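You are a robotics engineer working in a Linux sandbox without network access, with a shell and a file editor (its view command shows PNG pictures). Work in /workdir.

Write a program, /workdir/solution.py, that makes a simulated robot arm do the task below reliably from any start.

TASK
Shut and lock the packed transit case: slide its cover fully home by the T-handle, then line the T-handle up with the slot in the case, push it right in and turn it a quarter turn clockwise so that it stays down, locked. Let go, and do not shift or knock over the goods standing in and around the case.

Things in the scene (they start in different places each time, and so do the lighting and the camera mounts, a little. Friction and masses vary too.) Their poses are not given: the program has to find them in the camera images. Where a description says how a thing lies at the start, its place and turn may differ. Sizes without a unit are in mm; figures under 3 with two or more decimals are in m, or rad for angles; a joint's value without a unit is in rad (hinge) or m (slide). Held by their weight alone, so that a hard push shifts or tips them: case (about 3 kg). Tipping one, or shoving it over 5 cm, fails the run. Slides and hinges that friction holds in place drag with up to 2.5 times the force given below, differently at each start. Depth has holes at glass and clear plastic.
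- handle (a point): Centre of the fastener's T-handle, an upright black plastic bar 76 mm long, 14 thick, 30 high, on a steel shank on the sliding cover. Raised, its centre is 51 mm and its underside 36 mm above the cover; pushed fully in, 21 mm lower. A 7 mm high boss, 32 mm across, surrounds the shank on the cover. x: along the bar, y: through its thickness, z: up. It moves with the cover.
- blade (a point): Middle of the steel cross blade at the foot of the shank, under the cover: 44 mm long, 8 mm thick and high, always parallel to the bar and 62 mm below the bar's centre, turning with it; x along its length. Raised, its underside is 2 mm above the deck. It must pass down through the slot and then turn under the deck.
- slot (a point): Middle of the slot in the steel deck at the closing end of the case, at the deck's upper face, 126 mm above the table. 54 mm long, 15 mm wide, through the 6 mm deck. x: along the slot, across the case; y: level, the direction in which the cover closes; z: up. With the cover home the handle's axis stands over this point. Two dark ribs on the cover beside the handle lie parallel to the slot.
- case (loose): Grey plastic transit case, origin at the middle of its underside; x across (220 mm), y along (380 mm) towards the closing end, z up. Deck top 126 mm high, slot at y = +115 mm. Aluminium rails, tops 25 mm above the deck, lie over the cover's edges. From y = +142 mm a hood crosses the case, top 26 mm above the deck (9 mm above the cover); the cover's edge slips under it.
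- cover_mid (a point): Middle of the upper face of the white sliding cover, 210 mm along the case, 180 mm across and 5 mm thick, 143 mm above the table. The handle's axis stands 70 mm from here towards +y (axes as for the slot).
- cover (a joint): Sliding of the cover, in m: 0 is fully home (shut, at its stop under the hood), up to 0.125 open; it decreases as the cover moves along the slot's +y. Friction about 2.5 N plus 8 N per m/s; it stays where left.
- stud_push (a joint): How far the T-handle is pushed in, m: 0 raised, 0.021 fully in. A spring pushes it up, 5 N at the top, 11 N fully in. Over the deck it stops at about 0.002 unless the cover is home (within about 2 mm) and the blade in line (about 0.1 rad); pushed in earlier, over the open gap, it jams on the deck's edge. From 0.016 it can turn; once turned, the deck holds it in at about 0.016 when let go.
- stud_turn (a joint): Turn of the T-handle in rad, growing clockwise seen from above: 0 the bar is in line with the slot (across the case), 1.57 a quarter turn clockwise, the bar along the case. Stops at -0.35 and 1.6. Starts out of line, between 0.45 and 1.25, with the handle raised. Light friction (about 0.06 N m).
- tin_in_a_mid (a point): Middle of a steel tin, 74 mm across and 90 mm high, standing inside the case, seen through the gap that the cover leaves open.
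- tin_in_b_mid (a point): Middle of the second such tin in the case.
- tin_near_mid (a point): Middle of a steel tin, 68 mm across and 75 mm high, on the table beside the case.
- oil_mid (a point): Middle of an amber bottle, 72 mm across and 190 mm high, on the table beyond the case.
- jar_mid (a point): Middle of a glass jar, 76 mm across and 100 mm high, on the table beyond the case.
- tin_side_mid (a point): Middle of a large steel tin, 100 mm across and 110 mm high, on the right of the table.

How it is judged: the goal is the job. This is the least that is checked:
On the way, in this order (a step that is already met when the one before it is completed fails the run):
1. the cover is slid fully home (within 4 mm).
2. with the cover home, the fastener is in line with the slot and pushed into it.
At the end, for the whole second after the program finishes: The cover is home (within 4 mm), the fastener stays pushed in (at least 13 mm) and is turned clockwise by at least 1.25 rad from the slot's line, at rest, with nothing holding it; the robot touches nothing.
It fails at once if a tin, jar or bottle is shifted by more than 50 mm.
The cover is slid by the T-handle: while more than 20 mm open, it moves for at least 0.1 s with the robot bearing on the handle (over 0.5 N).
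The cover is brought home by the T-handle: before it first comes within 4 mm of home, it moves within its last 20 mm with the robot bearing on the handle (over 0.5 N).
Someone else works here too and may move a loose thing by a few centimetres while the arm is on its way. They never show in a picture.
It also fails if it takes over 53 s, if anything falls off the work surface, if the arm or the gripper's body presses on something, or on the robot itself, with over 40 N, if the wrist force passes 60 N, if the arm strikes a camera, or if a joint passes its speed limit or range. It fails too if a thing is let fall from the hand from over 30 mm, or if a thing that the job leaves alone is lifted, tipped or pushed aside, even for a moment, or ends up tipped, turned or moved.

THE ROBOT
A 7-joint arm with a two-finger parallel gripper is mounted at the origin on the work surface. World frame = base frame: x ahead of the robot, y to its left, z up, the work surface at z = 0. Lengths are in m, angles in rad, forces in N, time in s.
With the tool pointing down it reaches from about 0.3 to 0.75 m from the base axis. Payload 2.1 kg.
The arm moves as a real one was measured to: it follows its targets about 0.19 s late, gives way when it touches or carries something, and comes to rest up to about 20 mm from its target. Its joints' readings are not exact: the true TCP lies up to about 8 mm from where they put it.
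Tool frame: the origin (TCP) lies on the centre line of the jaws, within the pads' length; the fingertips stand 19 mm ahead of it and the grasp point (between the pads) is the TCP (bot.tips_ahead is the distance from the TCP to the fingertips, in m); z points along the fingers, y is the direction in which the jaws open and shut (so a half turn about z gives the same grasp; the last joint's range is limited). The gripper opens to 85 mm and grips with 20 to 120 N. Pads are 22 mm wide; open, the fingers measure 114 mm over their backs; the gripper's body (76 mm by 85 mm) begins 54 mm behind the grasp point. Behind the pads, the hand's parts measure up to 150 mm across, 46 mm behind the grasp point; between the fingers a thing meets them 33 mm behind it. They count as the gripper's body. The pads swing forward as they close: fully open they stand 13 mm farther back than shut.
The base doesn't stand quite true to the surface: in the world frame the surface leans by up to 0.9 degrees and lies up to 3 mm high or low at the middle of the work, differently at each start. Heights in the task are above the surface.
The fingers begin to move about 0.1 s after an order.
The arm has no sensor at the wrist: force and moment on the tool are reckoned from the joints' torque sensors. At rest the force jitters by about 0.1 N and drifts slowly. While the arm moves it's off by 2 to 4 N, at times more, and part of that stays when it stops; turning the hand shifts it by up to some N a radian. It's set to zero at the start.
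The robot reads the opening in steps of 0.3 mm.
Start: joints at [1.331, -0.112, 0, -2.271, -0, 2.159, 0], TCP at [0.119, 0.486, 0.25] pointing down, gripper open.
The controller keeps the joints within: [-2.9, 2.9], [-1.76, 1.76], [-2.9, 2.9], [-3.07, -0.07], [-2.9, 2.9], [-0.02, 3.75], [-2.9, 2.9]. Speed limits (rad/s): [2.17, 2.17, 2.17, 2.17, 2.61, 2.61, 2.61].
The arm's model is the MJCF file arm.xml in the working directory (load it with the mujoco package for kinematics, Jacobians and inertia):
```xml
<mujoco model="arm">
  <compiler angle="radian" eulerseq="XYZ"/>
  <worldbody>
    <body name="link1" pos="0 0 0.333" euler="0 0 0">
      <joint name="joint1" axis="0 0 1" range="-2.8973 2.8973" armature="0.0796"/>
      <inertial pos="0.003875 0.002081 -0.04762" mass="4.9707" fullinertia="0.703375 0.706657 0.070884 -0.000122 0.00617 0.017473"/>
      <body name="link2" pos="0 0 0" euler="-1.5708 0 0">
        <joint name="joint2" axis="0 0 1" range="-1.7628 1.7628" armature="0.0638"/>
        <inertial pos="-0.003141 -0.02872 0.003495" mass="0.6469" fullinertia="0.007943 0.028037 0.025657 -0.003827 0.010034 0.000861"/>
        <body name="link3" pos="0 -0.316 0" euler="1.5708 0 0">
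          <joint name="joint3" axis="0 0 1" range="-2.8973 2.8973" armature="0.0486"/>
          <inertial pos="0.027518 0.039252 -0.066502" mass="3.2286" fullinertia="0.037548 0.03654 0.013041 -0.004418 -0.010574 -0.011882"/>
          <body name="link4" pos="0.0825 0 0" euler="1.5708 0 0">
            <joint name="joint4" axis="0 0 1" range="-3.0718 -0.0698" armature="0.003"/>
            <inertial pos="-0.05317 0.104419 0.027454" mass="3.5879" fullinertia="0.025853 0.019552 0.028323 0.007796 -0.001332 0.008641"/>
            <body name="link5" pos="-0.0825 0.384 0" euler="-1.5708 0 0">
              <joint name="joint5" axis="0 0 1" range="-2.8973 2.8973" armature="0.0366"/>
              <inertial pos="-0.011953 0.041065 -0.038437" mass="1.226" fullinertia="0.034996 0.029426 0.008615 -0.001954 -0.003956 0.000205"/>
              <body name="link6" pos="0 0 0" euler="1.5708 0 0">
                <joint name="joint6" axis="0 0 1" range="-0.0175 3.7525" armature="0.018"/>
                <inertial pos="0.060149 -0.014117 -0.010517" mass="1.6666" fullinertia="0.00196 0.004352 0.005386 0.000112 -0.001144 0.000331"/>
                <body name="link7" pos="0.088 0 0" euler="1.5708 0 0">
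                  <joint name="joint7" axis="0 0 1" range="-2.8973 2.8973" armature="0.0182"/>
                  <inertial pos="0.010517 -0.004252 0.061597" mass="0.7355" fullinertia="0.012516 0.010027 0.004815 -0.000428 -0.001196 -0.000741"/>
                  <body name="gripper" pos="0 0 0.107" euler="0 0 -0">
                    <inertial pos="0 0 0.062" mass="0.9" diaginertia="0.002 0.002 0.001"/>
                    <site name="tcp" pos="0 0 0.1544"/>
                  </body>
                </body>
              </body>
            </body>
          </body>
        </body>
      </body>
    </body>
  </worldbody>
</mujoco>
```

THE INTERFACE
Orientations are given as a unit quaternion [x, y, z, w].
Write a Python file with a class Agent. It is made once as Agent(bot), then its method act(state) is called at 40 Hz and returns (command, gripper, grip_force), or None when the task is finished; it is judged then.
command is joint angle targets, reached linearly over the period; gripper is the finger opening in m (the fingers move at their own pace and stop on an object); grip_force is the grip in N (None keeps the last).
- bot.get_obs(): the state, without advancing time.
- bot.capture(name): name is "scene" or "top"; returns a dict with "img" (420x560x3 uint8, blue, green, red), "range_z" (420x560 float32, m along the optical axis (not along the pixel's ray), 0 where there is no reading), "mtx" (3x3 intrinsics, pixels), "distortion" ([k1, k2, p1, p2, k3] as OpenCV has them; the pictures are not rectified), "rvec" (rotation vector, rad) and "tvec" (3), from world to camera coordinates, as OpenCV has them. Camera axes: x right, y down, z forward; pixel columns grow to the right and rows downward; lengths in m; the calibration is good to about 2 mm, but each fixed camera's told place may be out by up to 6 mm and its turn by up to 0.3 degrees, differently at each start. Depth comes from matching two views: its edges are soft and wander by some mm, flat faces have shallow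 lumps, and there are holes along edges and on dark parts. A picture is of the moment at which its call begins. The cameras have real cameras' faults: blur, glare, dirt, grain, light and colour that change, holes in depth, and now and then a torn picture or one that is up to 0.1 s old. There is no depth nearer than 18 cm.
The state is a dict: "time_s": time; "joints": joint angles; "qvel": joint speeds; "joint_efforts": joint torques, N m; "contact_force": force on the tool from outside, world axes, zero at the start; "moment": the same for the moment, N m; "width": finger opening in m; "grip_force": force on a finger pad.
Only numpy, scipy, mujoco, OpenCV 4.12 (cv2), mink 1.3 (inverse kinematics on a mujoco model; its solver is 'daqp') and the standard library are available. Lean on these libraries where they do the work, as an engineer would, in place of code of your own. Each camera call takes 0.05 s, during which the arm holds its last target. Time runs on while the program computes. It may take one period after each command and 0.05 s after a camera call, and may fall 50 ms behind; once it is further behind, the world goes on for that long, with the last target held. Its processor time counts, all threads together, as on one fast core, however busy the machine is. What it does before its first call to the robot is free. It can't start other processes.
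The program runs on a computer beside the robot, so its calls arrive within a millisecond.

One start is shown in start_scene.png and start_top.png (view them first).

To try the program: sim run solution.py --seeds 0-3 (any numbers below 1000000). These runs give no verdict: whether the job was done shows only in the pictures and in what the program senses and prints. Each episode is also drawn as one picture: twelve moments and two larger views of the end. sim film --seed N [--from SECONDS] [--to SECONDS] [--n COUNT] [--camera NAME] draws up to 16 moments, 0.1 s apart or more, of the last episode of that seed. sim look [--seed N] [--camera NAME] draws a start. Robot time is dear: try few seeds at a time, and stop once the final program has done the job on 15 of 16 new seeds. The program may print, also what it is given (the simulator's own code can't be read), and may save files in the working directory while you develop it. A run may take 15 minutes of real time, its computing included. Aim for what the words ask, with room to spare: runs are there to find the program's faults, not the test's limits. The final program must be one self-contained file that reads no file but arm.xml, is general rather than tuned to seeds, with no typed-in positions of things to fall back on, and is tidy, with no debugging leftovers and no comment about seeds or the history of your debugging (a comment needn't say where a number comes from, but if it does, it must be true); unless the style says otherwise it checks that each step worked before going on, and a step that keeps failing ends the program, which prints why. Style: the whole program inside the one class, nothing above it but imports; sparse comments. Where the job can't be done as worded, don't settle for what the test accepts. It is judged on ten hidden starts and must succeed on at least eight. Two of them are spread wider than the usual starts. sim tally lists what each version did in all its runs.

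View /workdir/start_scene.png

View /workdir/start_top.png

```bash
cd /workdir; ls -la; sim --help; sim run --help; sim look --help; sim film --help; nproc; python -V
```

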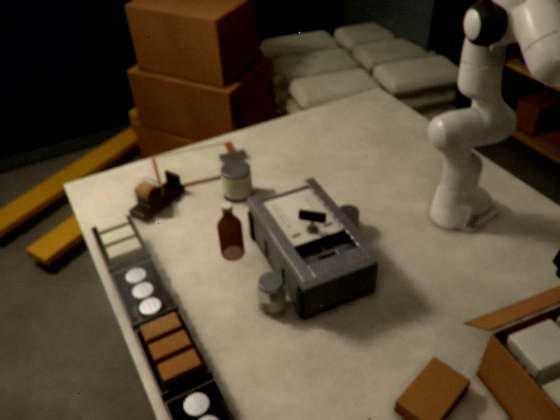

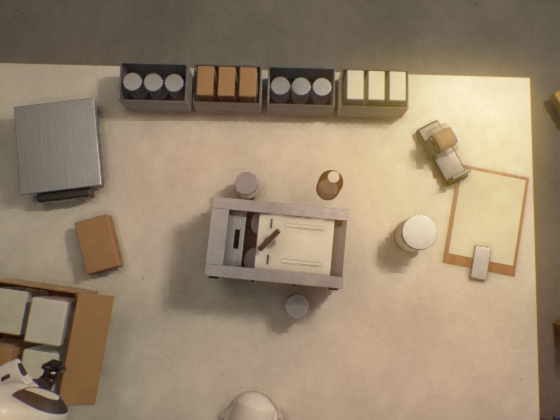

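```text
total 596
drwxr-xr-x  3 agent agent   4096 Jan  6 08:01 .
drwxr-xr-x 23 root  root    4096 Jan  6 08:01 ..
-rw-r--r--  1 agent agent   2535 Jan  1  1970 arm.xml
drwxr-xr-x  2 agent agent   4096 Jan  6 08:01 pics
-rw-r--r--  1 agent agent 312577 Jan  1  1970 start_scene.png
-rw-r--r--  1 agent agent 278491 Jan  1  1970 start_top.png
usage: sim [-h] {run,look,film,tally} ...

positional arguments:
  {run,look,film,tally}

options:
  -h, --help            show this help message and exit
usage: sim run [-h] [--seeds SEEDS] [--film] program

positional arguments:
  program

options:
  -h, --help     show this help message and exit
  --seeds SEEDS
  --film
usage: sim look [-h] [--seed SEED] [--camera CAMERA]

options:
  -h, --help       show this help message and exit
  --seed SEED
  --camera CAMERA
usage: sim film [-h] [--seed SEED] [--from START] [--to STOP] [--n N]
                [--camera CAMERA]

options:
  -h, --help       show this help message and exit
  --seed SEED
  --from START
  --to STOP
  --n N
  --camera CAMERA
4
Python 3.13.15
```

```bash
cd /workdir; mkdir -p data; cat > grab.py <<'E'
import numpy as np, pickle, time, os
class Agent:
    def __init__(s,bot):
        s.bot=bot
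    def act(s,st):
        d={'top':[s.bot.capture('top') for _ in range(6)],'scene':[s.bot.capture('scene') for _ in range(4)],'st':st}
        n=len(os.listdir('data'))
        pickle.dump(d,open(f'data/g{n}.pkl','wb'))
        print(n,st,[a for a in dir(s.bot) if a[0]!='_'],s.bot.tips_ahead)
        for c in('top','scene'): print({k:v for k,v in d[c][0].items() if k not in('img','range_z')})
        return None
E
sim run grab.py --seeds 0-5; ls data pics; sim tally
```

```text
seed 0: ran (1.8 s)
  peaks (forces smoothed over 0.04 s; joint_speed as a share of its limit): {'wrist_N': 0.04, 'joint_speed': 0.0}
  printed:
    1 {'time_s': 0.0, 'joints': array([ 1.33098742e+00, -1.06229935e-01,  2.46136306e-05, -2.27075804e+00,
           -5.03286064e-08,  2.15920525e+00,  2.42935448e-05]), 'qvel': array([-3.47924883e-03, -1.33030193e-03, -2.93823211e-03,  6.16702696e-05,
            1.69306589e-03,  5.07019828e-03,  5.02534319e-04]), 'joint_efforts': array([-6.76942828e-02, -2.72086416e+01, -1.70236885e-01,  2.28050632e+01,
            5.71323410e-01,  2.56224675e+00, -1.41330834e-02]), 'contact_force': array([0., 0., 0.]), 'moment': array([-0.0021929 , -0.00141845, -0.00329847]), 'grip_force': 0.0, 'width': 0.085525} ['IKError', 'capture', 'get_obs', 'tips_ahead'] 0.019
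    {'mtx': array([[537.71666667,   0.        , 285.21666667],
           [  0.        , 537.71666667, 222.56666667],
           [  0.        ,   0.        ,   1.        ]]), 'distortion': array([-0.0057,  0.    ,  0.    ,  0.    ,  0.    ]), 'rvec': array([ 2.156395  , -2.17310339,  0.10531887]), 'tvec': array([-0.08338744,  0.56155182,  1.56264949])}
    {'mtx': array([[529.43333333,   0.        , 294.2       ],
           [  0.        , 529.43333333, 221.98333333],
           [  0.        ,   0.        ,   1.        ]]), 'distortion': array([-0.0024,  0.    ,  0.    ,  0.    ,  0.    ]), 'rvec': array([ 0.64847332,  2.63992422, -1.12207018]), 'tvec': array([ 0.50193713, -0.0333497 ,  1.73682564])}
seed 1: ran (1.8 s)
  peaks (forces smoothed over 0.04 s; joint_speed as a share of its limit): {'wrist_N': 0.04, 'joint_speed': 0.0}
  printed:
    2 {'time_s': 0.0, 'joints': array([ 1.33100292e+00, -1.06185265e-01,  1.98450220e-06, -2.27076685e+00,
            4.03466120e-06,  2.15924614e+00, -6.31730598e-06]), 'qvel': array([-2.85849562e-03, -6.89439997e-05,  3.91443177e-03,  2.94170202e-03,
            2.46942252e-03,  2.11271253e-03,  1.20351108e-03]), 'joint_efforts': array([-3.34628576e-01, -2.69063203e+01, -4.54142346e-01,  2.29234815e+01,
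            5.83231378e-01,  2.59243788e+00, -1.32375785e-02]), 'contact_force': array([0., 0., 0.]), 'moment': array([ 0.00325496, -0.00744721,  0.00220333]), 'grip_force': 0.0, 'width': 0.085525} ['IKError', 'capture', 'get_obs', 'tips_ahead'] 0.019
    {'mtx': array([[537.71666667,   0.        , 285.21666667],
           [  0.        , 537.71666667, 222.56666667],
           [  0.        ,   0.        ,   1.        ]]), 'distortion': array([-0.0057,  0.    ,  0.    ,  0.    ,  0.    ]), 'rvec': array([ 2.14843446, -2.19300743,  0.1056115 ]), 'tvec': array([-0.06188187,  0.55621964,  1.58610406])}
    {'mtx': array([[529.43333333,   0.        , 294.2       ],
           [  0.        , 529.43333333, 221.98333333],
           [  0.        ,   0.        ,   1.        ]]), 'distortion': array([-0.0024,  0.    ,  0.    ,  0.    ,  0.    ]), 'rvec': array([ 0.65865202,  2.61610405, -1.1394217 ]), 'tvec': array([ 0.50275316, -0.04210199,  1.70365642])}
seed 2: ran (1.8 s)
  peaks (forces smoothed over 0.04 s; joint_speed as a share of its limit): {'wrist_N': 0.04, 'joint_speed': 0.0}
  printed:
    3 {'time_s': 0.0, 'joints': array([ 1.33102387e+00, -1.06222189e-01,  1.31209228e-05, -2.27076125e+00,
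           -1.26975559e-05,  2.15926037e+00,  4.04386184e-06]), 'qvel': array([ 0.0021208 ,  0.00122639,  0.00165874, -0.00338655,  0.00153416,
            0.00126152,  0.00030836]), 'joint_efforts': array([-3.11380533e-03, -2.72734149e+01, -1.11469329e-01,  2.27802142e+01,
            5.73832742e-01,  2.55695493e+00, -2.61930290e-02]), 'contact_force': array([0., 0., 0.]), 'moment': array([ 0.00081975,  0.0042767 , -0.00232925]), 'grip_force': 0.0, 'width': 0.085525} ['IKError', 'capture', 'get_obs', 'tips_ahead'] 0.019
    {'mtx': array([[537.71666667,   0.        , 285.21666667],
           [  0.        , 537.71666667, 222.56666667],
           [  0.        ,   0.        ,   1.        ]]), 'distortion': array([-0.0057,  0.    ,  0.    ,  0.    ,  0.    ]), 'rvec': array([ 2.18265626, -2.15518031,  0.13059131]), 'tvec': array([-0.09622637,  0.56107279,  1.58379096])}
    {'mtx': array([[529.43333333,   0.        , 294.2       ],
           [  0.        , 529.43333333, 221.98333333],
           [  0.        ,   0.        ,   1.        ]]), 'distortion': array([-0.0024,  0.    ,  0.    ,  0.    ,  0.    ]), 'rvec': array([ 0.68969663,  2.63690454, -1.14711449]), 'tvec': array([ 0.52292673, -0.05230934,  1.73232997])}
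seed 3: ran (1.8 s)
  peaks (forces smoothed over 0.04 s; joint_speed as a share of its limit): {'wrist_N': 0.04, 'joint_speed': 0.0}
  printed:
    0 {'time_s': 0.0, 'joints': array([ 1.33101402e+00, -1.06215477e-01, -2.63268268e-06, -2.27075948e+00,
            2.52037256e-05,  2.15923874e+00,  8.82677552e-06]), 'qvel': array([ 1.94519834e-04,  2.07174439e-03, -1.04248625e-03, -2.41311332e-03,
           -8.85020683e-05, -1.53937844e-03, -2.85400542e-05]), 'joint_efforts': array([ 3.56703976e-01, -2.71935274e+01,  2.74553551e-01,  2.27963399e+01,
            5.78041988e-01,  2.56939170e+00, -1.31456527e-02]), 'contact_force': array([0., 0., 0.]), 'moment': array([-0.00216632, -0.00301158, -0.00460522]), 'grip_force': 0.0, 'width': 0.085525} ['IKError', 'capture', 'get_obs', 'tips_ahead'] 0.019
    {'mtx': array([[537.71666667,   0.        , 285.21666667],
           [  0.        , 537.71666667, 222.56666667],
           [  0.        ,   0.        ,   1.        ]]), 'distortion': array([-0.0057,  0.    ,  0.    ,  0.    ,  0.    ]), 'rvec': array([ 2.19020137, -2.14037453,  0.09697993]), 'tvec': array([-0.07486598,  0.5365959 ,  1.5870915 ])}
    {'mtx': array([[529.43333333,   0.        , 294.2       ],
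           [  0.        , 529.43333333, 221.98333333],
           [  0.        ,   0.        ,   1.        ]]), 'distortion': array([-0.0024,  0.    ,  0.    ,  0.    ,  0.    ]), 'rvec': array([ 0.68234373,  2.64748066, -1.14178987]), 'tvec': array([ 0.52652592, -0.05029819,  1.71798931])}
seed 4: ran (1.8 s)
  peaks (forces smoothed over 0.04 s; joint_speed as a share of its limit): {'wrist_N': 0.03, 'joint_speed': 0.0}
  printed:
    4 {'time_s': 0.0, 'joints': array([ 1.33100640e+00, -1.06181545e-01,  8.58459647e-06, -2.27074108e+00,
            7.40075799e-06,  2.15923738e+00, -2.49683639e-05]), 'qvel': array([-9.42884389e-04, -1.66061535e-03, -1.62211184e-03,  7.27525828e-04,
            1.28762603e-03, -3.66401925e-04, -6.96711349e-05]), 'joint_efforts': array([ -0.22906987, -26.9038073 ,  -0.35622184,  22.92145269,
             0.57262609,   2.60529866,  -0.027786  ]), 'contact_force': array([0., 0., 0.]), 'moment': array([ 0.00855382, -0.00614371,  0.00918583]), 'grip_force': 0.0, 'width': 0.085525} ['IKError', 'capture', 'get_obs', 'tips_ahead'] 0.019
    {'mtx': array([[537.71666667,   0.        , 285.21666667],
           [  0.        , 537.71666667, 222.56666667],
           [  0.        ,   0.        ,   1.        ]]), 'distortion': array([-0.0057,  0.    ,  0.    ,  0.    ,  0.    ]), 'rvec': array([ 2.17523453, -2.14797425,  0.10273896]), 'tvec': array([-0.07030564,  0.56386894,  1.58644377])}
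    {'mtx': array([[529.43333333,   0.        , 294.2       ],
           [  0.        , 529.43333333, 221.98333333],
           [  0.        ,   0.        ,   1.        ]]), 'distortion': array([-0.0024,  0.    ,  0.    ,  0.    ,  0.    ]), 'rvec': array([ 0.68588459,  2.60278922, -1.16153784]), 'tvec': array([ 0.48485014, -0.03513571,  1.75315754])}
seed 5: ran (1.8 s)
  peaks (forces smoothed over 0.04 s; joint_speed as a share of its limit): {'wrist_N': 0.03, 'joint_speed': 0.0}
  printed:
    5 {'time_s': 0.0, 'joints': array([ 1.33100974e+00, -1.06243563e-01,  4.64597248e-06, -2.27078837e+00,
            1.03013931e-05,  2.15921961e+00, -2.97308233e-05]), 'qvel': array([-0.00166855, -0.00330232,  0.00083493, -0.00024999,  0.00156345,
           -0.00475448, -0.00221438]), 'joint_efforts': array([-8.31817521e-02, -2.73264580e+01, -1.96472746e-01,  2.27490520e+01,
            5.65064860e-01,  2.55049371e+00, -9.72741398e-03]), 'contact_force': array([0., 0., 0.]), 'moment': array([-0.0007229 ,  0.00193496,  0.00310177]), 'grip_force': 0.0, 'width': 0.085525} ['IKError', 'capture', 'get_obs', 'tips_ahead'] 0.019
    {'mtx': array([[537.71666667,   0.        , 285.21666667],
           [  0.        , 537.71666667, 222.56666667],
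           [  0.        ,   0.        ,   1.        ]]), 'distortion': array([-0.0057,  0.    ,  0.    ,  0.    ,  0.    ]), 'rvec': array([ 2.1529676 , -2.18795216,  0.10888407]), 'tvec': array([-0.07715499,  0.54958482,  1.573081  ])}
    {'mtx': array([[529.43333333,   0.        , 294.2       ],
           [  0.        , 529.43333333, 221.98333333],
           [  0.        ,   0.        ,   1.        ]]), 'distortion': array([-0.0024,  0.    ,  0.    ,  0.    ,  0.    ]), 'rvec': array([ 0.6039408 ,  2.64463203, -1.13151476]), 'tvec': array([ 0.53700587, -0.00492071,  1.71326119])}
6 run
data:
g0.pkl
g1.pkl
g2.pkl
g3.pkl
g4.pkl
g5.pkl

pics:
version 1, grab.py: 6 runs, on seeds 0-5; peak wrist force 0 N, highest fall 0 mm, largest shift of a thing to be left alone 0 mm
The program as it stands hasn't run.
```

```bash
cd /workdir; cat > view.py <<'E'
import pickle,numpy as np,cv2
rows=[];full=[]
for n in range(6):
    d=pickle.load(open(f'data/g{n}.pkl','rb'))
    c=d['top'][0]; full.append(c['img'])
    R=cv2.Rodrigues(c['rvec'])[0];K=c['mtx']
    v,u=np.mgrid[:420,:560]
    Z=np.array([x['range_z'] for x in d['top']]);Z[Z==0]=np.nan
    out=[]
    for z in (Z[0],np.nanmedian(Z,0)):
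        P=np.stack([(u-K[0,2])/K[0,0]*z,(v-K[1,2])/K[1,1]*z,z],-1)
        W=(P-c['tvec'])@R
        h=cv2.applyColorMap(np.clip(np.nan_to_num(W[...,2])/.22*255,0,255).astype('u1'),cv2.COLORMAP_TURBO);h[np.isnan(z)]=0
        out.append(h)
    im=np.mean([x['img'] for x in d['top']],0).astype('u1')
    rows.append(np.hstack([cv2.resize(a[170:320,180:380],None,fx=2.5,fy=2.5,interpolation=cv2.INTER_CUBIC if i<2 else 0) for i,a in enumerate([c['img'],im]+out)]))
cv2.imwrite('a.png',np.vstack(rows[:3]));cv2.imwrite('b.png',np.vstack(rows[3:]))
cv2.imwrite('c.png',np.vstack([np.hstack(full[:3]),np.hstack(full[3:])]))
E
python view.py 2>/dev/null
```

View /workdir/a.png

View /workdir/b.png

View /workdir/c.png

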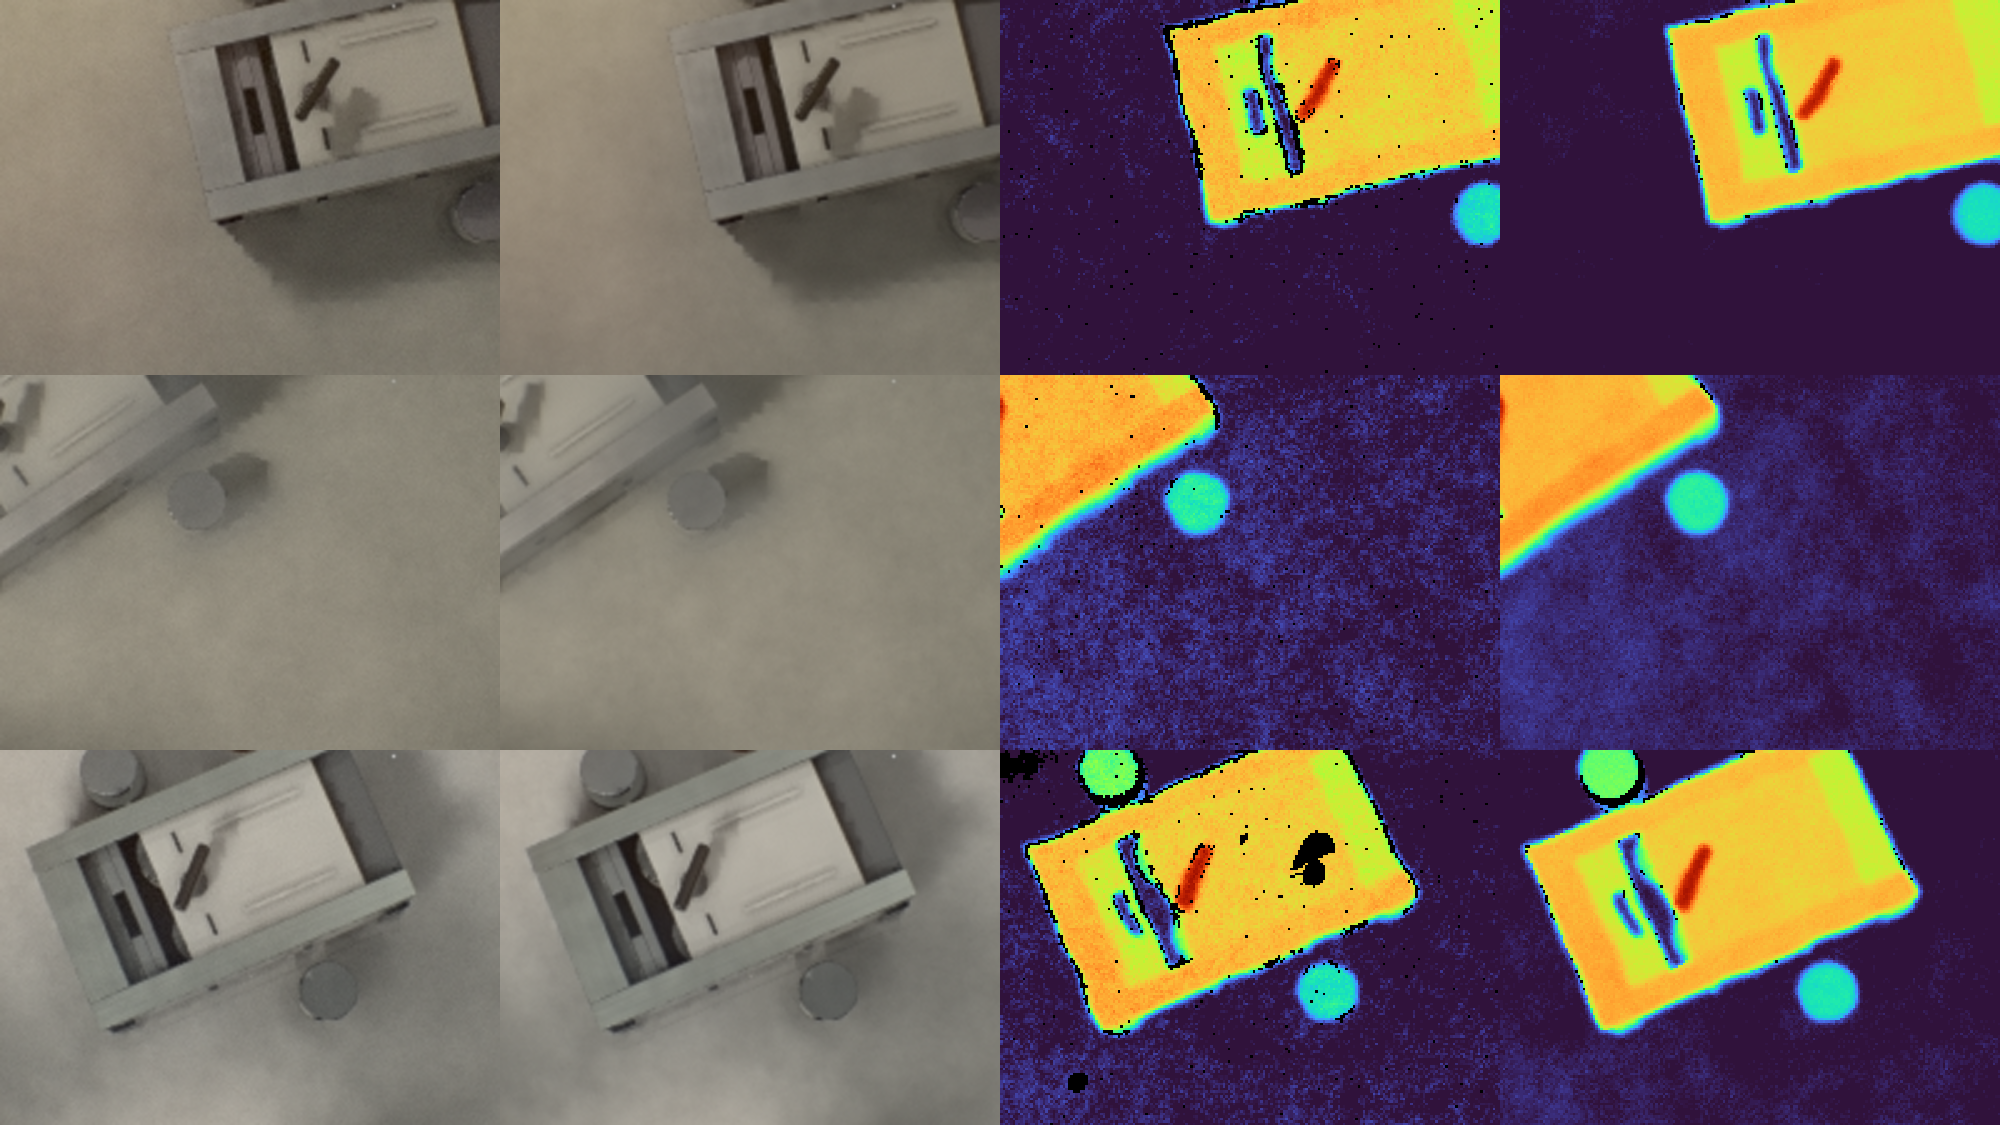

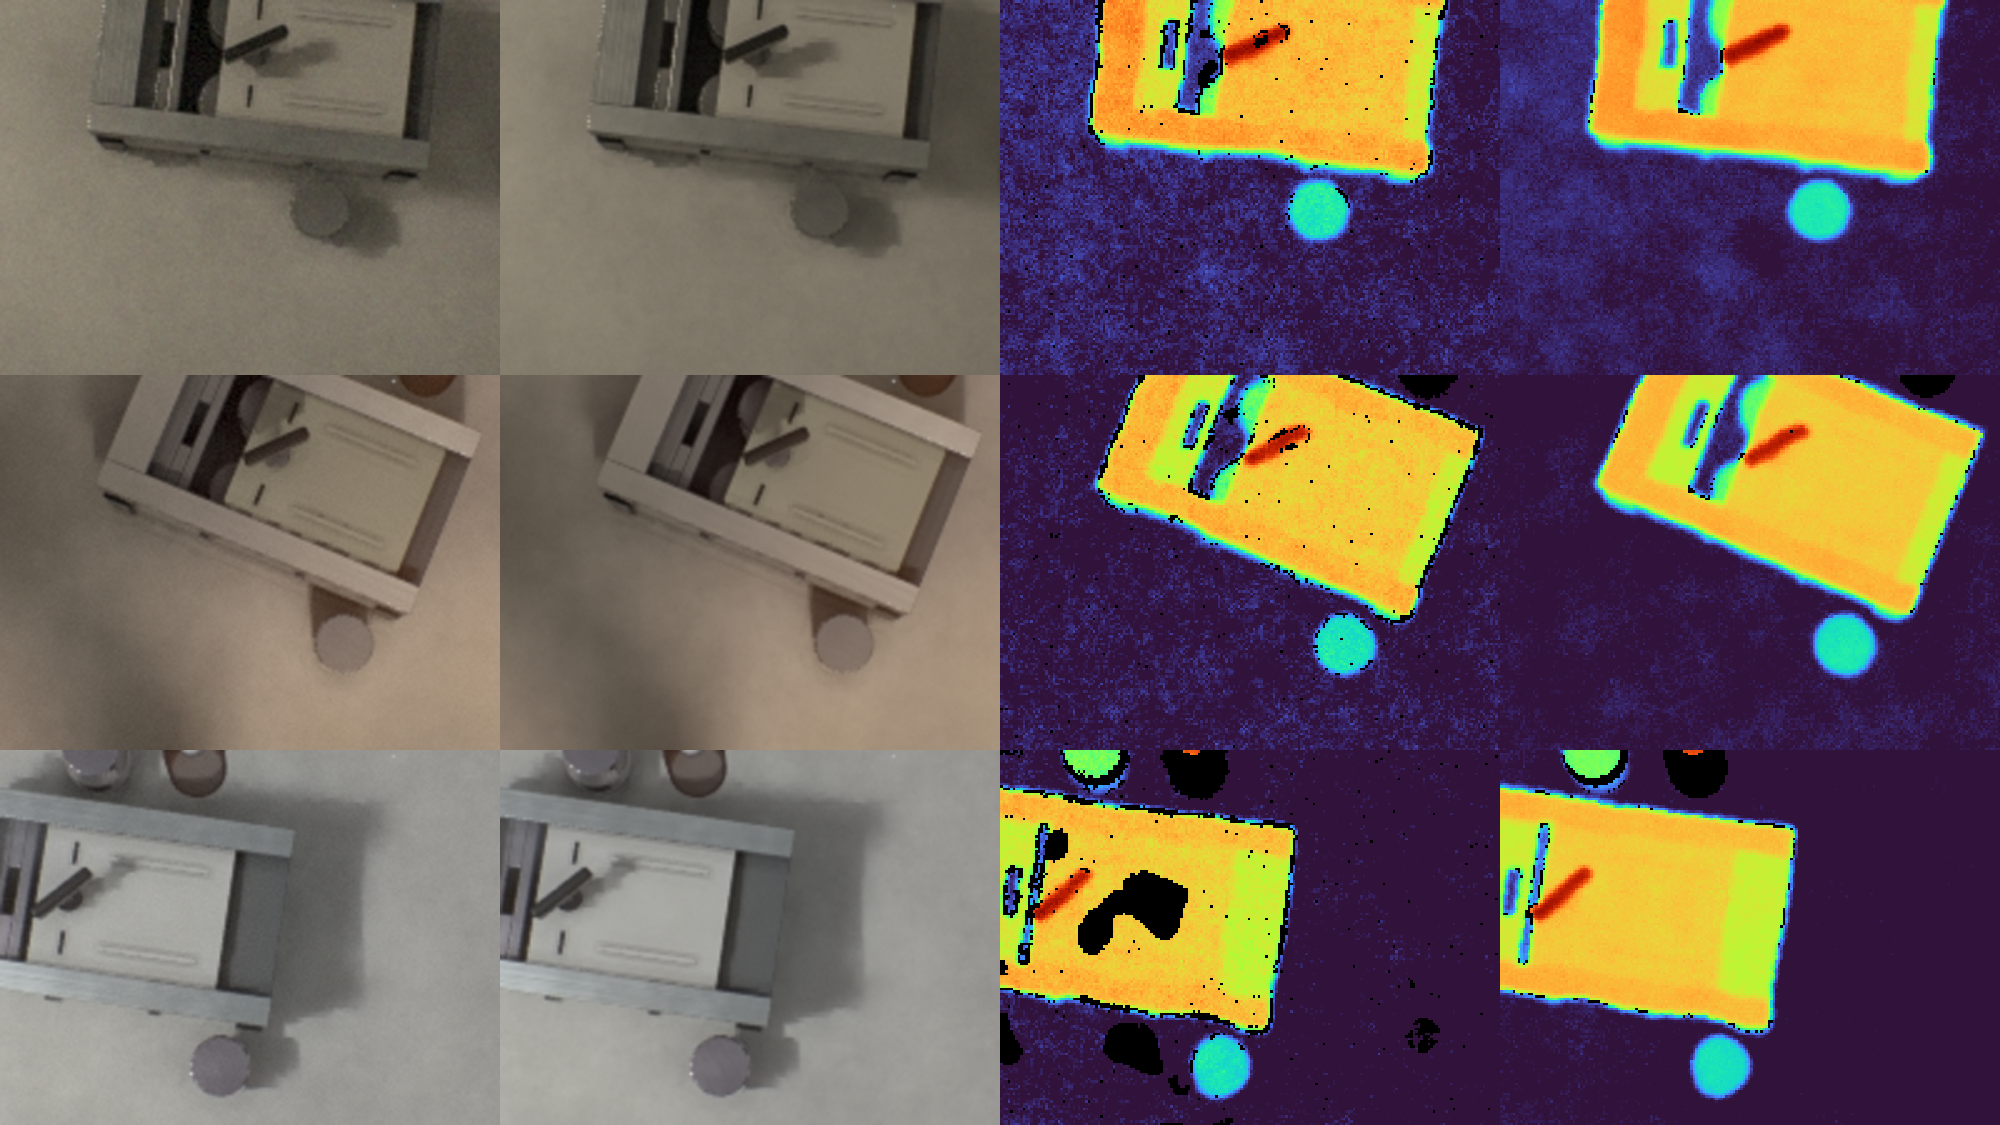

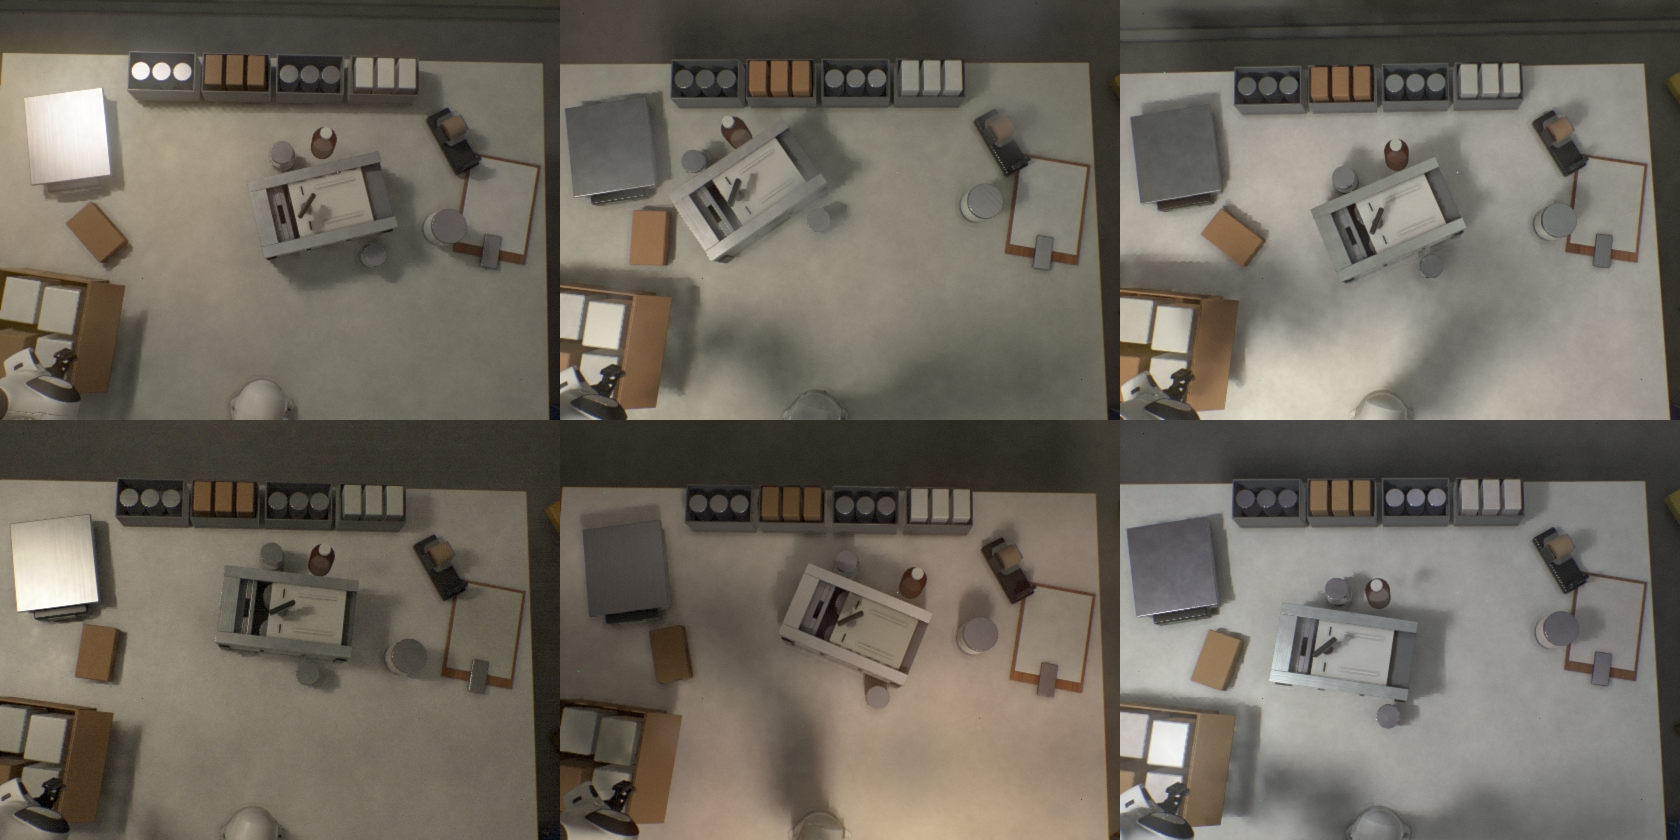

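```bash
cd /workdir; cat > view2.py <<'E'
import pickle,numpy as np,cv2
rows=[]
for n in range(6):
    d=pickle.load(open(f'data/g{n}.pkl','rb'))
    col=[]
    for cam in('top','scene'):
        c=d[cam][0]
        R=cv2.Rodrigues(c['rvec'])[0];K=c['mtx']
        v,u=np.mgrid[:420,:560]
        Z=np.array([x['range_z'] for x in d[cam]]);Z[Z==0]=np.nan
        z=np.nanmedian(Z,0)
        W=(np.stack([(u-K[0,2])/K[0,0]*z,(v-K[1,2])/K[1,1]*z,z],-1)-c['tvec'])@R
        m=(abs(W[...,2])<.025)&(W[...,0]>.15)&(W[...,0]<.85)&(abs(W[...,1])<.5)
        P=W[m];A=np.c_[P[:,:2]-[.55,0],np.ones(len(P))];k=np.ones(len(P),bool)
        for i in range(4):
            co=np.linalg.lstsq(A[k],P[k,2],rcond=None)[0];r=P[:,2]-A@co;k=abs(r)<2.5*r[k].std()
        print(n,cam,(-R.T@c['tvec']).round(2),co.round(4),r[k].std().round(4))
        H=W[...,2]-(W[...,:2]-[.55,0])@co[:2]-co[2]
        x,y=np.meshgrid(np.arange(.85,.3,-.0017),np.arange(.35,-.35,-.0021),indexing='ij')
        pc=np.stack([x,y,x*0+.151+co[2]],-1)@R.T+c['tvec']
        h=cv2.remap(H.astype('f4'),(pc[...,0]/pc[...,2]*K[0,0]+K[0,2]).astype('f4'),(pc[...,1]/pc[...,2]*K[0,0]+K[1,2]).astype('f4'),0)
        o=cv2.applyColorMap(np.clip((np.nan_to_num(h)-.09)/.13*255,0,255).astype('u1'),cv2.COLORMAP_TURBO);o[np.isnan(h)]=0
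        col.append(o)
    rows.append(np.vstack(col))
cv2.imwrite('a.png',np.hstack(rows))
E
python view2.py 2>/dev/null
```

View /workdir/a.png

```text
0 top [ 0.38 -0.08  1.63] [ 0.0137  0.0013 -0.0035] 0.0025
0 scene [1.06 0.88 1.16] [ 0.0155  0.0025 -0.0011] 0.0021
1 top [ 0.4  -0.1   1.61] [-0.0011  0.0095  0.0053] 0.0024
1 scene [1.05 0.89 1.17] [-0.0042  0.0123  0.0087] 0.0022
2 top [ 0.4  -0.07  1.63] [-0.0154  0.0028 -0.0022] 0.0025
2 scene [1.07 0.87 1.12] [-0.0118  0.0013 -0.005 ] 0.002
3 top [ 0.38 -0.07  1.64] [0.0047 0.0114 0.0045] 0.0024
3 scene [1.07 0.89 1.16] [ 0.003   0.014  -0.0066] 0.0021
4 top [ 0.39 -0.08  1.64] [-0.0106 -0.0012 -0.0017] 0.0025
4 scene [1.08 0.92 1.14] [-0.0126 -0.0034  0.0078] 0.0021
5 top [ 0.39 -0.08  1.62] [-0.0019  0.0137 -0.0032] 0.0025
5 scene [1.06 0.87 1.16] [-0.0029  0.0098  0.0054] 0.0021
```

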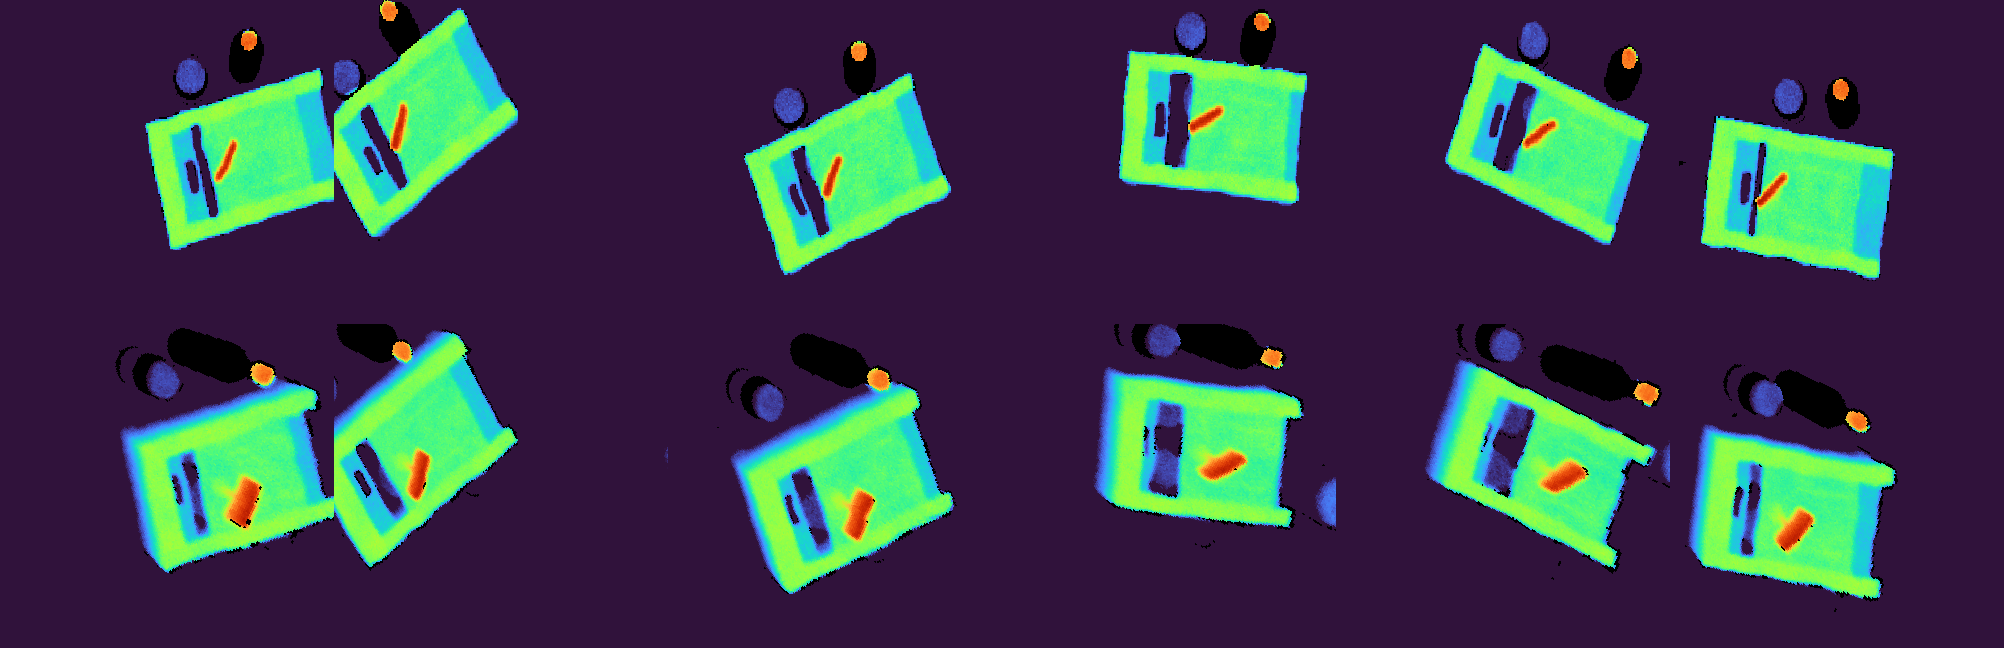

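```bash
cd /workdir; cat > base.py <<'E'
import cv2
import mink
import mujoco
import numpy as np
from scipy.optimize import least_squares
from scipy.spatial.transform import Rotation


class Agent:
    DT = 0.025
    CASE_HALF = np.array([0.110, 0.190])
    RAIL_TOP = 0.151
    SLOT_Y = 0.115
    BAR_TOP = 0.209

    class Failure(Exception):
        pass

    def __init__(self, bot):
        self.bot = bot
        self.model = mujoco.MjModel.from_xml_path("arm.xml")
        self.sensed = mink.Configuration(self.model)
        self.plan = mink.Configuration(self.model)
        self.reach = mink.FrameTask("tcp", "site", position_cost=1.0, orientation_cost=0.5)
        self.posture = mink.PostureTask(self.model, cost=[0, 0, 0.02, 0, 0, 0, 0])
        self.posture.set_target(np.zeros(7))
        self.limits = [mink.ConfigurationLimit(self.model)]
        self.rays, self.table = {}, {}
        self.opening, self.squeeze = 0.085, 40.0
        self.trim = np.zeros(7)
        self.steps = self.job()

    @staticmethod
    def rot(angle):
        c, s = np.cos(angle), np.sin(angle)
        return np.array([[c, -s], [s, c]])

    @staticmethod
    def wrap(angle, period=np.pi):
        return (angle + period / 2) % period - period / 2

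    def cloud(self, camera, frames):
        """World x, y and height above the table for each pixel; NaN without depth."""
        shots = [self.bot.capture(camera) for _ in range(frames)]
        depth = np.stack([s["range_z"] for s in shots], -1)
        count = (depth > 0).sum(-1, keepdims=True)
        depth = np.sort(np.where(depth > 0, depth, np.nan), -1)
        depth = (np.take_along_axis(depth, (count - 1) // 2, -1) + np.take_along_axis(depth, count // 2, -1)) / 2
        shot = shots[0]
        to_camera = cv2.Rodrigues(shot["rvec"])[0]
        eye = -to_camera.T @ np.ravel(shot["tvec"])
        if camera not in self.rays:
            v, u = np.indices(depth.shape[:2], dtype=np.float32)
            flat = cv2.undistortPoints(np.dstack([u, v]).reshape(-1, 1, 2), shot["mtx"], shot["distortion"])
            self.rays[camera] = np.dstack([flat.reshape(*u.shape, 2), np.ones_like(u)]) @ to_camera
        points = eye + self.rays[camera] * depth
        if camera not in self.table:
            self.table[camera] = self.fit_table(points[::4, ::4].reshape(-1, 3))
        points[..., 2] -= points[..., :2] @ self.table[camera][:2] + self.table[camera][2]
        return points

    def fit_table(self, p):
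        p = p[(abs(p[:, 2]) < 0.03) & (p[:, 0] > 0.15) & (p[:, 0] < 0.85) & (abs(p[:, 1]) < 0.5)]
        if len(p) < 200:
            raise self.Failure("the table is not in view")
        rows = np.c_[p[:, :2], np.ones(len(p))]
        keep = np.ones(len(p), bool)
        for _ in range(5):
            plane = np.linalg.lstsq(rows[keep], p[keep, 2], rcond=None)[0]
            miss = p[:, 2] - rows @ plane
            keep = abs(miss) < 2.5 * miss[keep].std()
        return plane

    def find_case(self, points):
        """Centre and heading of the case, the heading still open to a half turn."""
        height = points[..., 2]
        mask = ((height > self.RAIL_TOP - 0.033) & (height < self.BAR_TOP + 0.02)).astype(np.uint8)
        solid = cv2.morphologyEx(mask, cv2.MORPH_CLOSE, np.ones((3, 3), np.uint8))
        solid = cv2.morphologyEx(solid, cv2.MORPH_OPEN, np.ones((5, 5), np.uint8))
        best = None
        for outline in cv2.findContours(solid, cv2.RETR_EXTERNAL, cv2.CHAIN_APPROX_NONE)[0]:
            u, v = outline[:, 0].T
            edge = points[v, u, :2][mask[v, u] > 0]
            if len(edge) < 200:
                continue
            centre, size, degrees = cv2.minAreaRect(edge.astype(np.float32))
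            if abs(np.sort(size) - 2 * self.CASE_HALF).max() > 0.09:
                continue

            def gaps(x):
                return (abs((edge - x[:2]) @ self.rot(x[2])) - self.CASE_HALF - x[3]).max(1)

            heading = np.radians(degrees) + (np.pi / 2 if size[0] > size[1] else 0)
            fit = least_squares(gaps, [*centre, heading, 0], loss="cauchy", f_scale=0.002, max_nfev=30)
            share = np.mean(abs(fit.fun) < 0.005)
            if share > 0.6 and abs(fit.x[3]) < 0.008 and (best is None or share > best[0]):
                best = share, fit.x
        return None if best is None else (best[1][:2], best[1][2])

    def find_bar(self, points, centre, heading):
        """Centre, direction and top height of the T-handle, sought along the middle of the case."""
        local = (points[..., :2] - centre) @ self.rot(heading)
        height = points[..., 2]
        mask = (abs(local) < [0.09, 0.2]).all(-1) & (height > self.RAIL_TOP + 0.022) & (height < self.BAR_TOP + 0.012)
        joined = cv2.morphologyEx(mask.astype(np.uint8), cv2.MORPH_CLOSE, np.ones((3, 3), np.uint8))
        count, labels, stats, _ = cv2.connectedComponentsWithStats(joined)
        for label in 1 + np.argsort(-stats[1:, cv2.CC_STAT_AREA])[:4]:
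            blob = points[(labels == label) & mask]
            if len(blob) < 40:
                break
            top = np.percentile(blob[:, 2], 85)
            crest = blob[blob[:, 2] > top - 0.010, :2]
            middle = crest.mean(0)
            axes = np.linalg.svd(crest - middle, full_matrices=False)[2]
            low, high = np.percentile((crest - middle) @ axes.T, [3, 97], axis=0)
            if 0.055 < high[0] - low[0] < 0.09 and high[1] - low[1] < 0.025:
                return middle + (low + high) / 2 @ axes, np.arctan2(axes[0, 1], axes[0, 0]), top
        return None

    def job(self):
        yield
E
cat > off.py <<'E'
import pickle,numpy as np,time
from base import Agent
class B:
    def __init__(s,d): s.d=d;s.i=0
    def capture(s,c): s.i+=1; return s.d[c][s.i%len(s.d[c])]
np.set_printoptions(precision=4,suppress=True)
for n in range(6):
    a=Agent(B(pickle.load(open(f'data/g{n}.pkl','rb'))))
    for k in (6,3):
        t=time.time()
        P=a.cloud('top',k);c,h=a.find_case(P);b=a.find_bar(P,c,h);t=time.time()-t
        s=a.find_bar(a.cloud('scene',min(k,4)),c,h)
        h=a.wrap(h)
        print(n,c,round(h,4),'local',(b[0]-c)@a.rot(h),'turn',np.array([(h-b[1])%np.pi,(h-s[1])%np.pi,b[2],s[2]]),'diff',s[0]-b[0],round(t,2))
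E
python off.py
```

```text
0 [ 0.5815 -0.1633] 0.2551 local [-0.0018  0.0414] turn [0.7851 0.7029 0.2054 0.2056] diff [-0.0011  0.0056] 0.21
Traceback (most recent call last):
  File "/workdir/off.py", line 14, in <module>
    print(n,c,round(h,4),'local',(b[0]-c)@a.rot(h),'turn',np.array([(h-b[1])%np.pi,(h-s[1])%np.pi,b[2],s[2]]),'diff',s[0]-b[0],round(t,2))
                                                                                      ~^^^
TypeError: 'NoneType' object is not subscriptable
```

```bash
cd /workdir; cat > off2.py <<'E'
import pickle,numpy as np,time,cv2
from base import Agent
class B:
    def __init__(s,d): s.d=d;s.i=0
    def capture(s,c): s.i+=1; return s.d[c][s.i%len(s.d[c])]
cols=[]
for n in range(6):
    a=Agent(B(pickle.load(open(f'data/g{n}.pkl','rb'))))
    P=a.cloud('top',6);c,h=a.find_case(P);b=a.find_bar(P,c,h)
    col=[]
    for Q in (P,a.cloud('scene',4),a.cloud('scene',3)):
        Q=Q.reshape(-1,3);l=(Q[:,:2]-b[0])@a.rot(b[1]);m=(abs(l)<.055).all(1)&(Q[:,2]>.16)
        im=np.zeros((330,330,3),'u1');cv2.rectangle(im,(165-114,165-21),(165+114,165+21),(255,255,255))
        for p,z in zip(l[m],Q[m,2]):
            cv2.circle(im,tuple((p*3000+165).astype(int).tolist()),2,cv2.applyColorMap(np.uint8([[np.clip((z-.16)/.055*255,0,255)]]),cv2.COLORMAP_TURBO)[0,0].tolist(),-1)
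        col.append(im)
    cols.append(np.vstack(col))
cv2.imwrite('a.png',np.hstack(cols))
E
python off2.py
```

View /workdir/a.png

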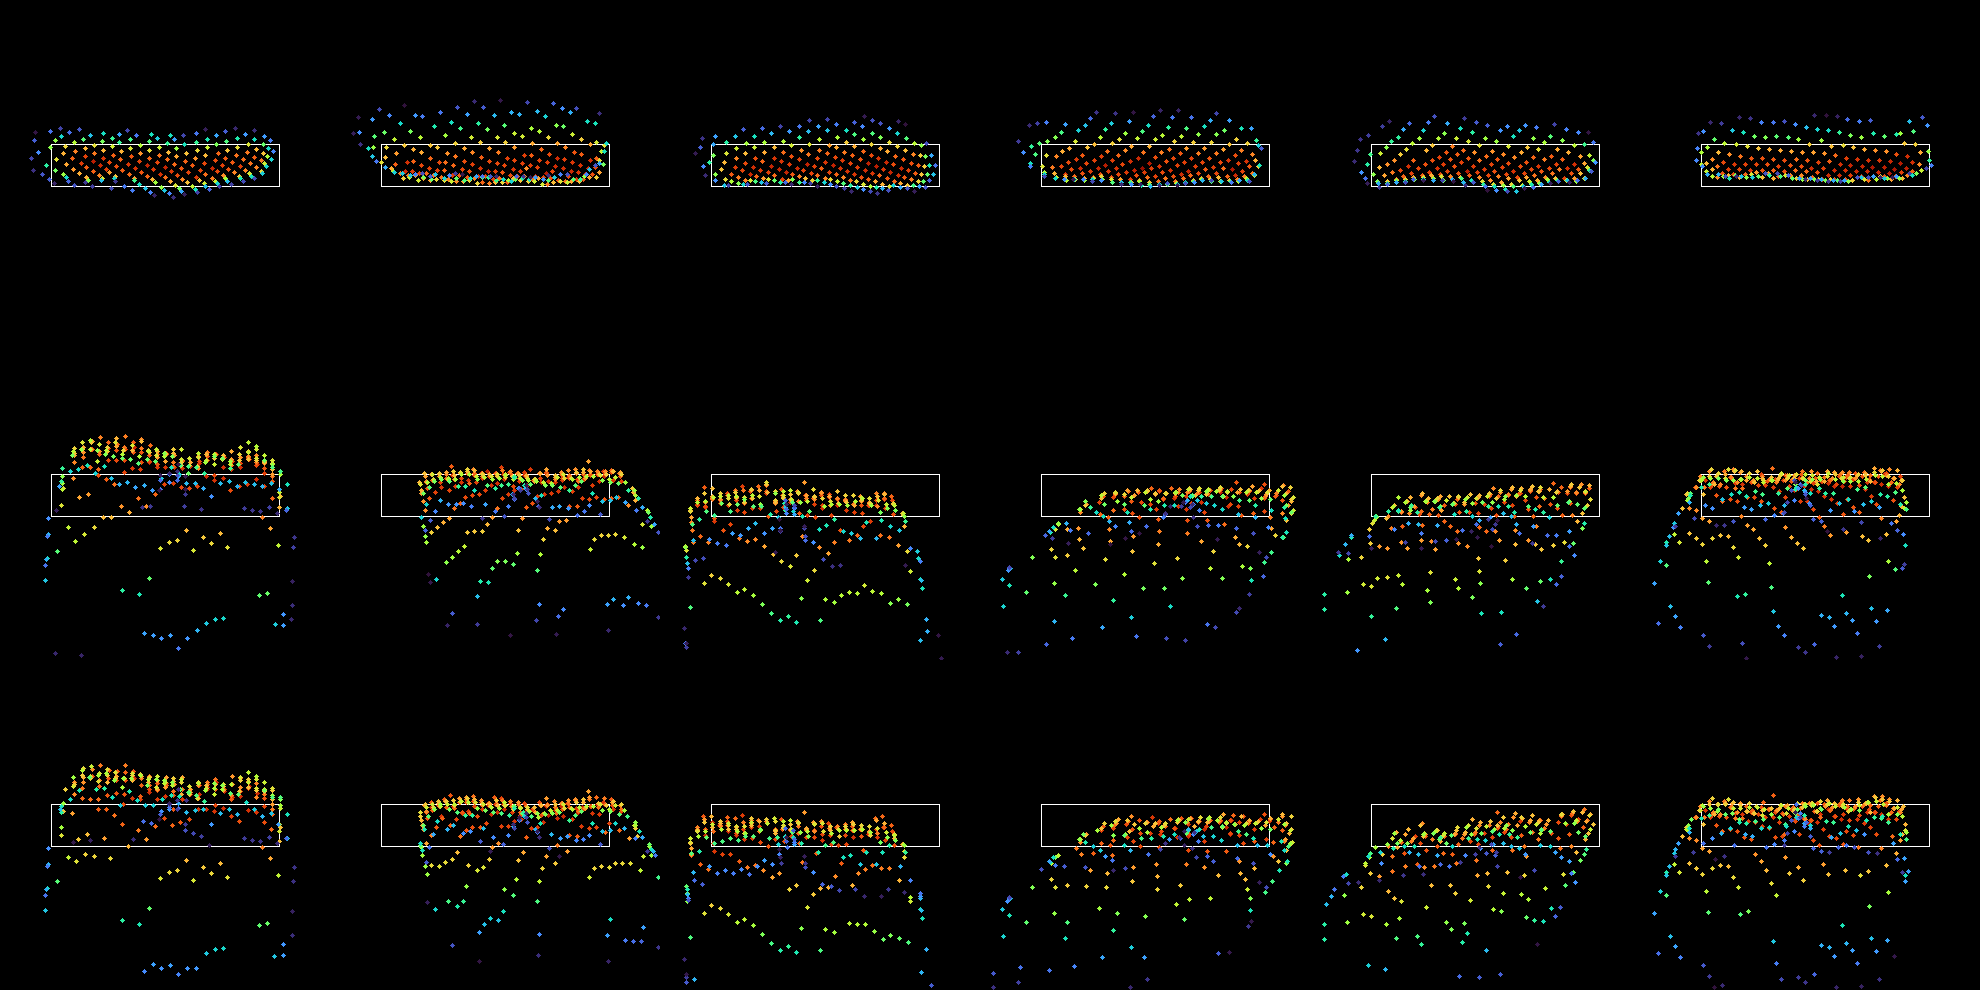

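```bash
cd /workdir; python - <<'E'
s=open('base.py').read()
s=s.replace("[3, 97], axis=0)","[5, 95], axis=0)").replace("0.055 < high[0] - low[0] < 0.09 and high[1] - low[1] < 0.025","0.045 < high[0] - low[0] < 0.09 and high[1] - low[1] < 0.035")
s=s[:s.index("    def job")]
s+='''    def act(self, state):
        self.state = state
        self.sensed.update(state["joints"])
        pose = self.sensed.get_transform_frame_to_world("tcp", "site").as_matrix()
        self.tcp, self.tcp_yaw = pose[:3, 3], np.arctan2(pose[1, 0], pose[0, 0])
        try:
            next(self.steps)
        except StopIteration:
            return None
        except self.Failure as why:
            print("Stopped:", why)
            return None
        facing = Rotation.from_euler("xz", [np.pi, self.yaw]).as_matrix()
        self.reach.set_target(mink.SE3.from_rotation_and_translation(mink.SO3.from_matrix(facing), self.goal))
        for _ in range(2):
            speed = mink.solve_ik(self.plan, [self.reach, self.posture], self.DT, "daqp", 1e-6, limits=self.limits)
            self.plan.integrate_inplace(speed, self.DT)
        return self.plan.q + self.trim, self.opening, self.squeeze

'''
open('base.py','w').write(s)
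open('exp.py','w').write(s+'''
    def move(self,g,y,T):
        g0,y0=self.goal.copy(),self.yaw;n=int(T/self.DT)
        for i in range(1,n+1):
            u=i/n;u=u**3*(10-15*u+6*u*u)
            self.goal=g0+(np.array(g)-g0)*u;self.yaw=y0+(y-y0)*u
            yield
    def wait(self,T,k=0):
        for i in range(int(T/self.DT)):
            self.trim+=k*self.DT*(self.plan.q-self.state['joints'])
            yield
    def job(self):
        import pickle
        L=[]
        self.im={}
        for _ in self.job2():
            s=self.state
            L.append(np.r_[s['time_s'],self.goal,self.yaw,self.tcp,self.tcp_yaw,s['contact_force'],s['moment'],s['width'],s['grip_force'],self.plan.q,self.trim,s['joints'],s['joint_efforts']])
            yield
        pickle.dump((np.array(L),self.im),open('exp.pkl','wb'))
    def job2(self):
        self.plan.update(self.state['joints']);self.goal=self.tcp.copy();self.yaw=self.tcp_yaw
        print(self.goal,self.yaw)
        P=self.cloud('top',6);c,h=self.find_case(P);b,a,top=self.find_bar(P,c,h)
        h=self.wrap(h);turn=(h-a)%np.pi
        self.im['0']=P,self.cloud('scene',4)
        z=self.BAR_TOP+self.table['top']@[*b,1]
        print(c,h,b,turn,z)
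        yield from self.move(self.goal+[0,0,.08],self.yaw,.8)
        yield from self.move([*b,z+.06],h-turn,2.5)
        yield from self.wait(1)
        yield from self.wait(1.5,2)
        self.im['1']=self.cloud('top',3),self.cloud('scene',3)
        for d in ([.02,0,0],[-.02,0,0],[0,.02,0],[0,-.02,0]):
            yield from self.move(self.goal+d,self.yaw,1.)
            yield from self.wait(.4)
        yield from self.move([*b,z-.002],self.yaw,1.2)
        yield from self.wait(1,2)
        self.im['2']=self.cloud('top',3),self.cloud('scene',3)
        for w in np.linspace(.085,0,100):
            self.opening=w;yield
        yield from self.wait(.7)
        ex=np.r_[self.rot(h)[:,0],0];ez=np.array([0,0,1.])
        for d in (ex*.004,-ex*.008,ex*.004,ez*.005,-ez*.005):
            yield from self.move(self.goal+d,self.yaw,.8)
            yield from self.wait(.5)
        self.opening=.06
        yield from self.wait(.7)
''')
E
python off.py; sim run exp.py --seeds 0; ls pics; python -c "import matplotlib"
```

```text
seed 0: ran (26.32 s)
  peaks (forces smoothed over 0.04 s; joint_speed as a share of its limit): {'wrist_N': 3.6, 'joint_speed': 0.39}
  printed:
    [0.11864175 0.48528145 0.24765043] 1.330988412898832
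    [0.64338272 0.18301987] 0.5962806540056107 [0.62457662 0.20317404] 0.872147664764463 0.2160852679132328
seed 0 drawn, picture: /workdir/pics/film_7_0.png
1 run
film_7_0.png
Traceback (most recent call last):
  File "/workdir/off.py", line 8, in <module>
    a=Agent(B(pickle.load(open(f'data/g{n}.pkl','rb'))))
  File "/workdir/base.py", line 31, in __init__
    self.steps = self.job()
                 ^^^^^^^^
AttributeError: 'Agent' object has no attribute 'job'
Traceback (most recent call last):
  File "<string>", line 1, in <module>
    import matplotlib
ModuleNotFoundError: No module named 'matplotlib'
```

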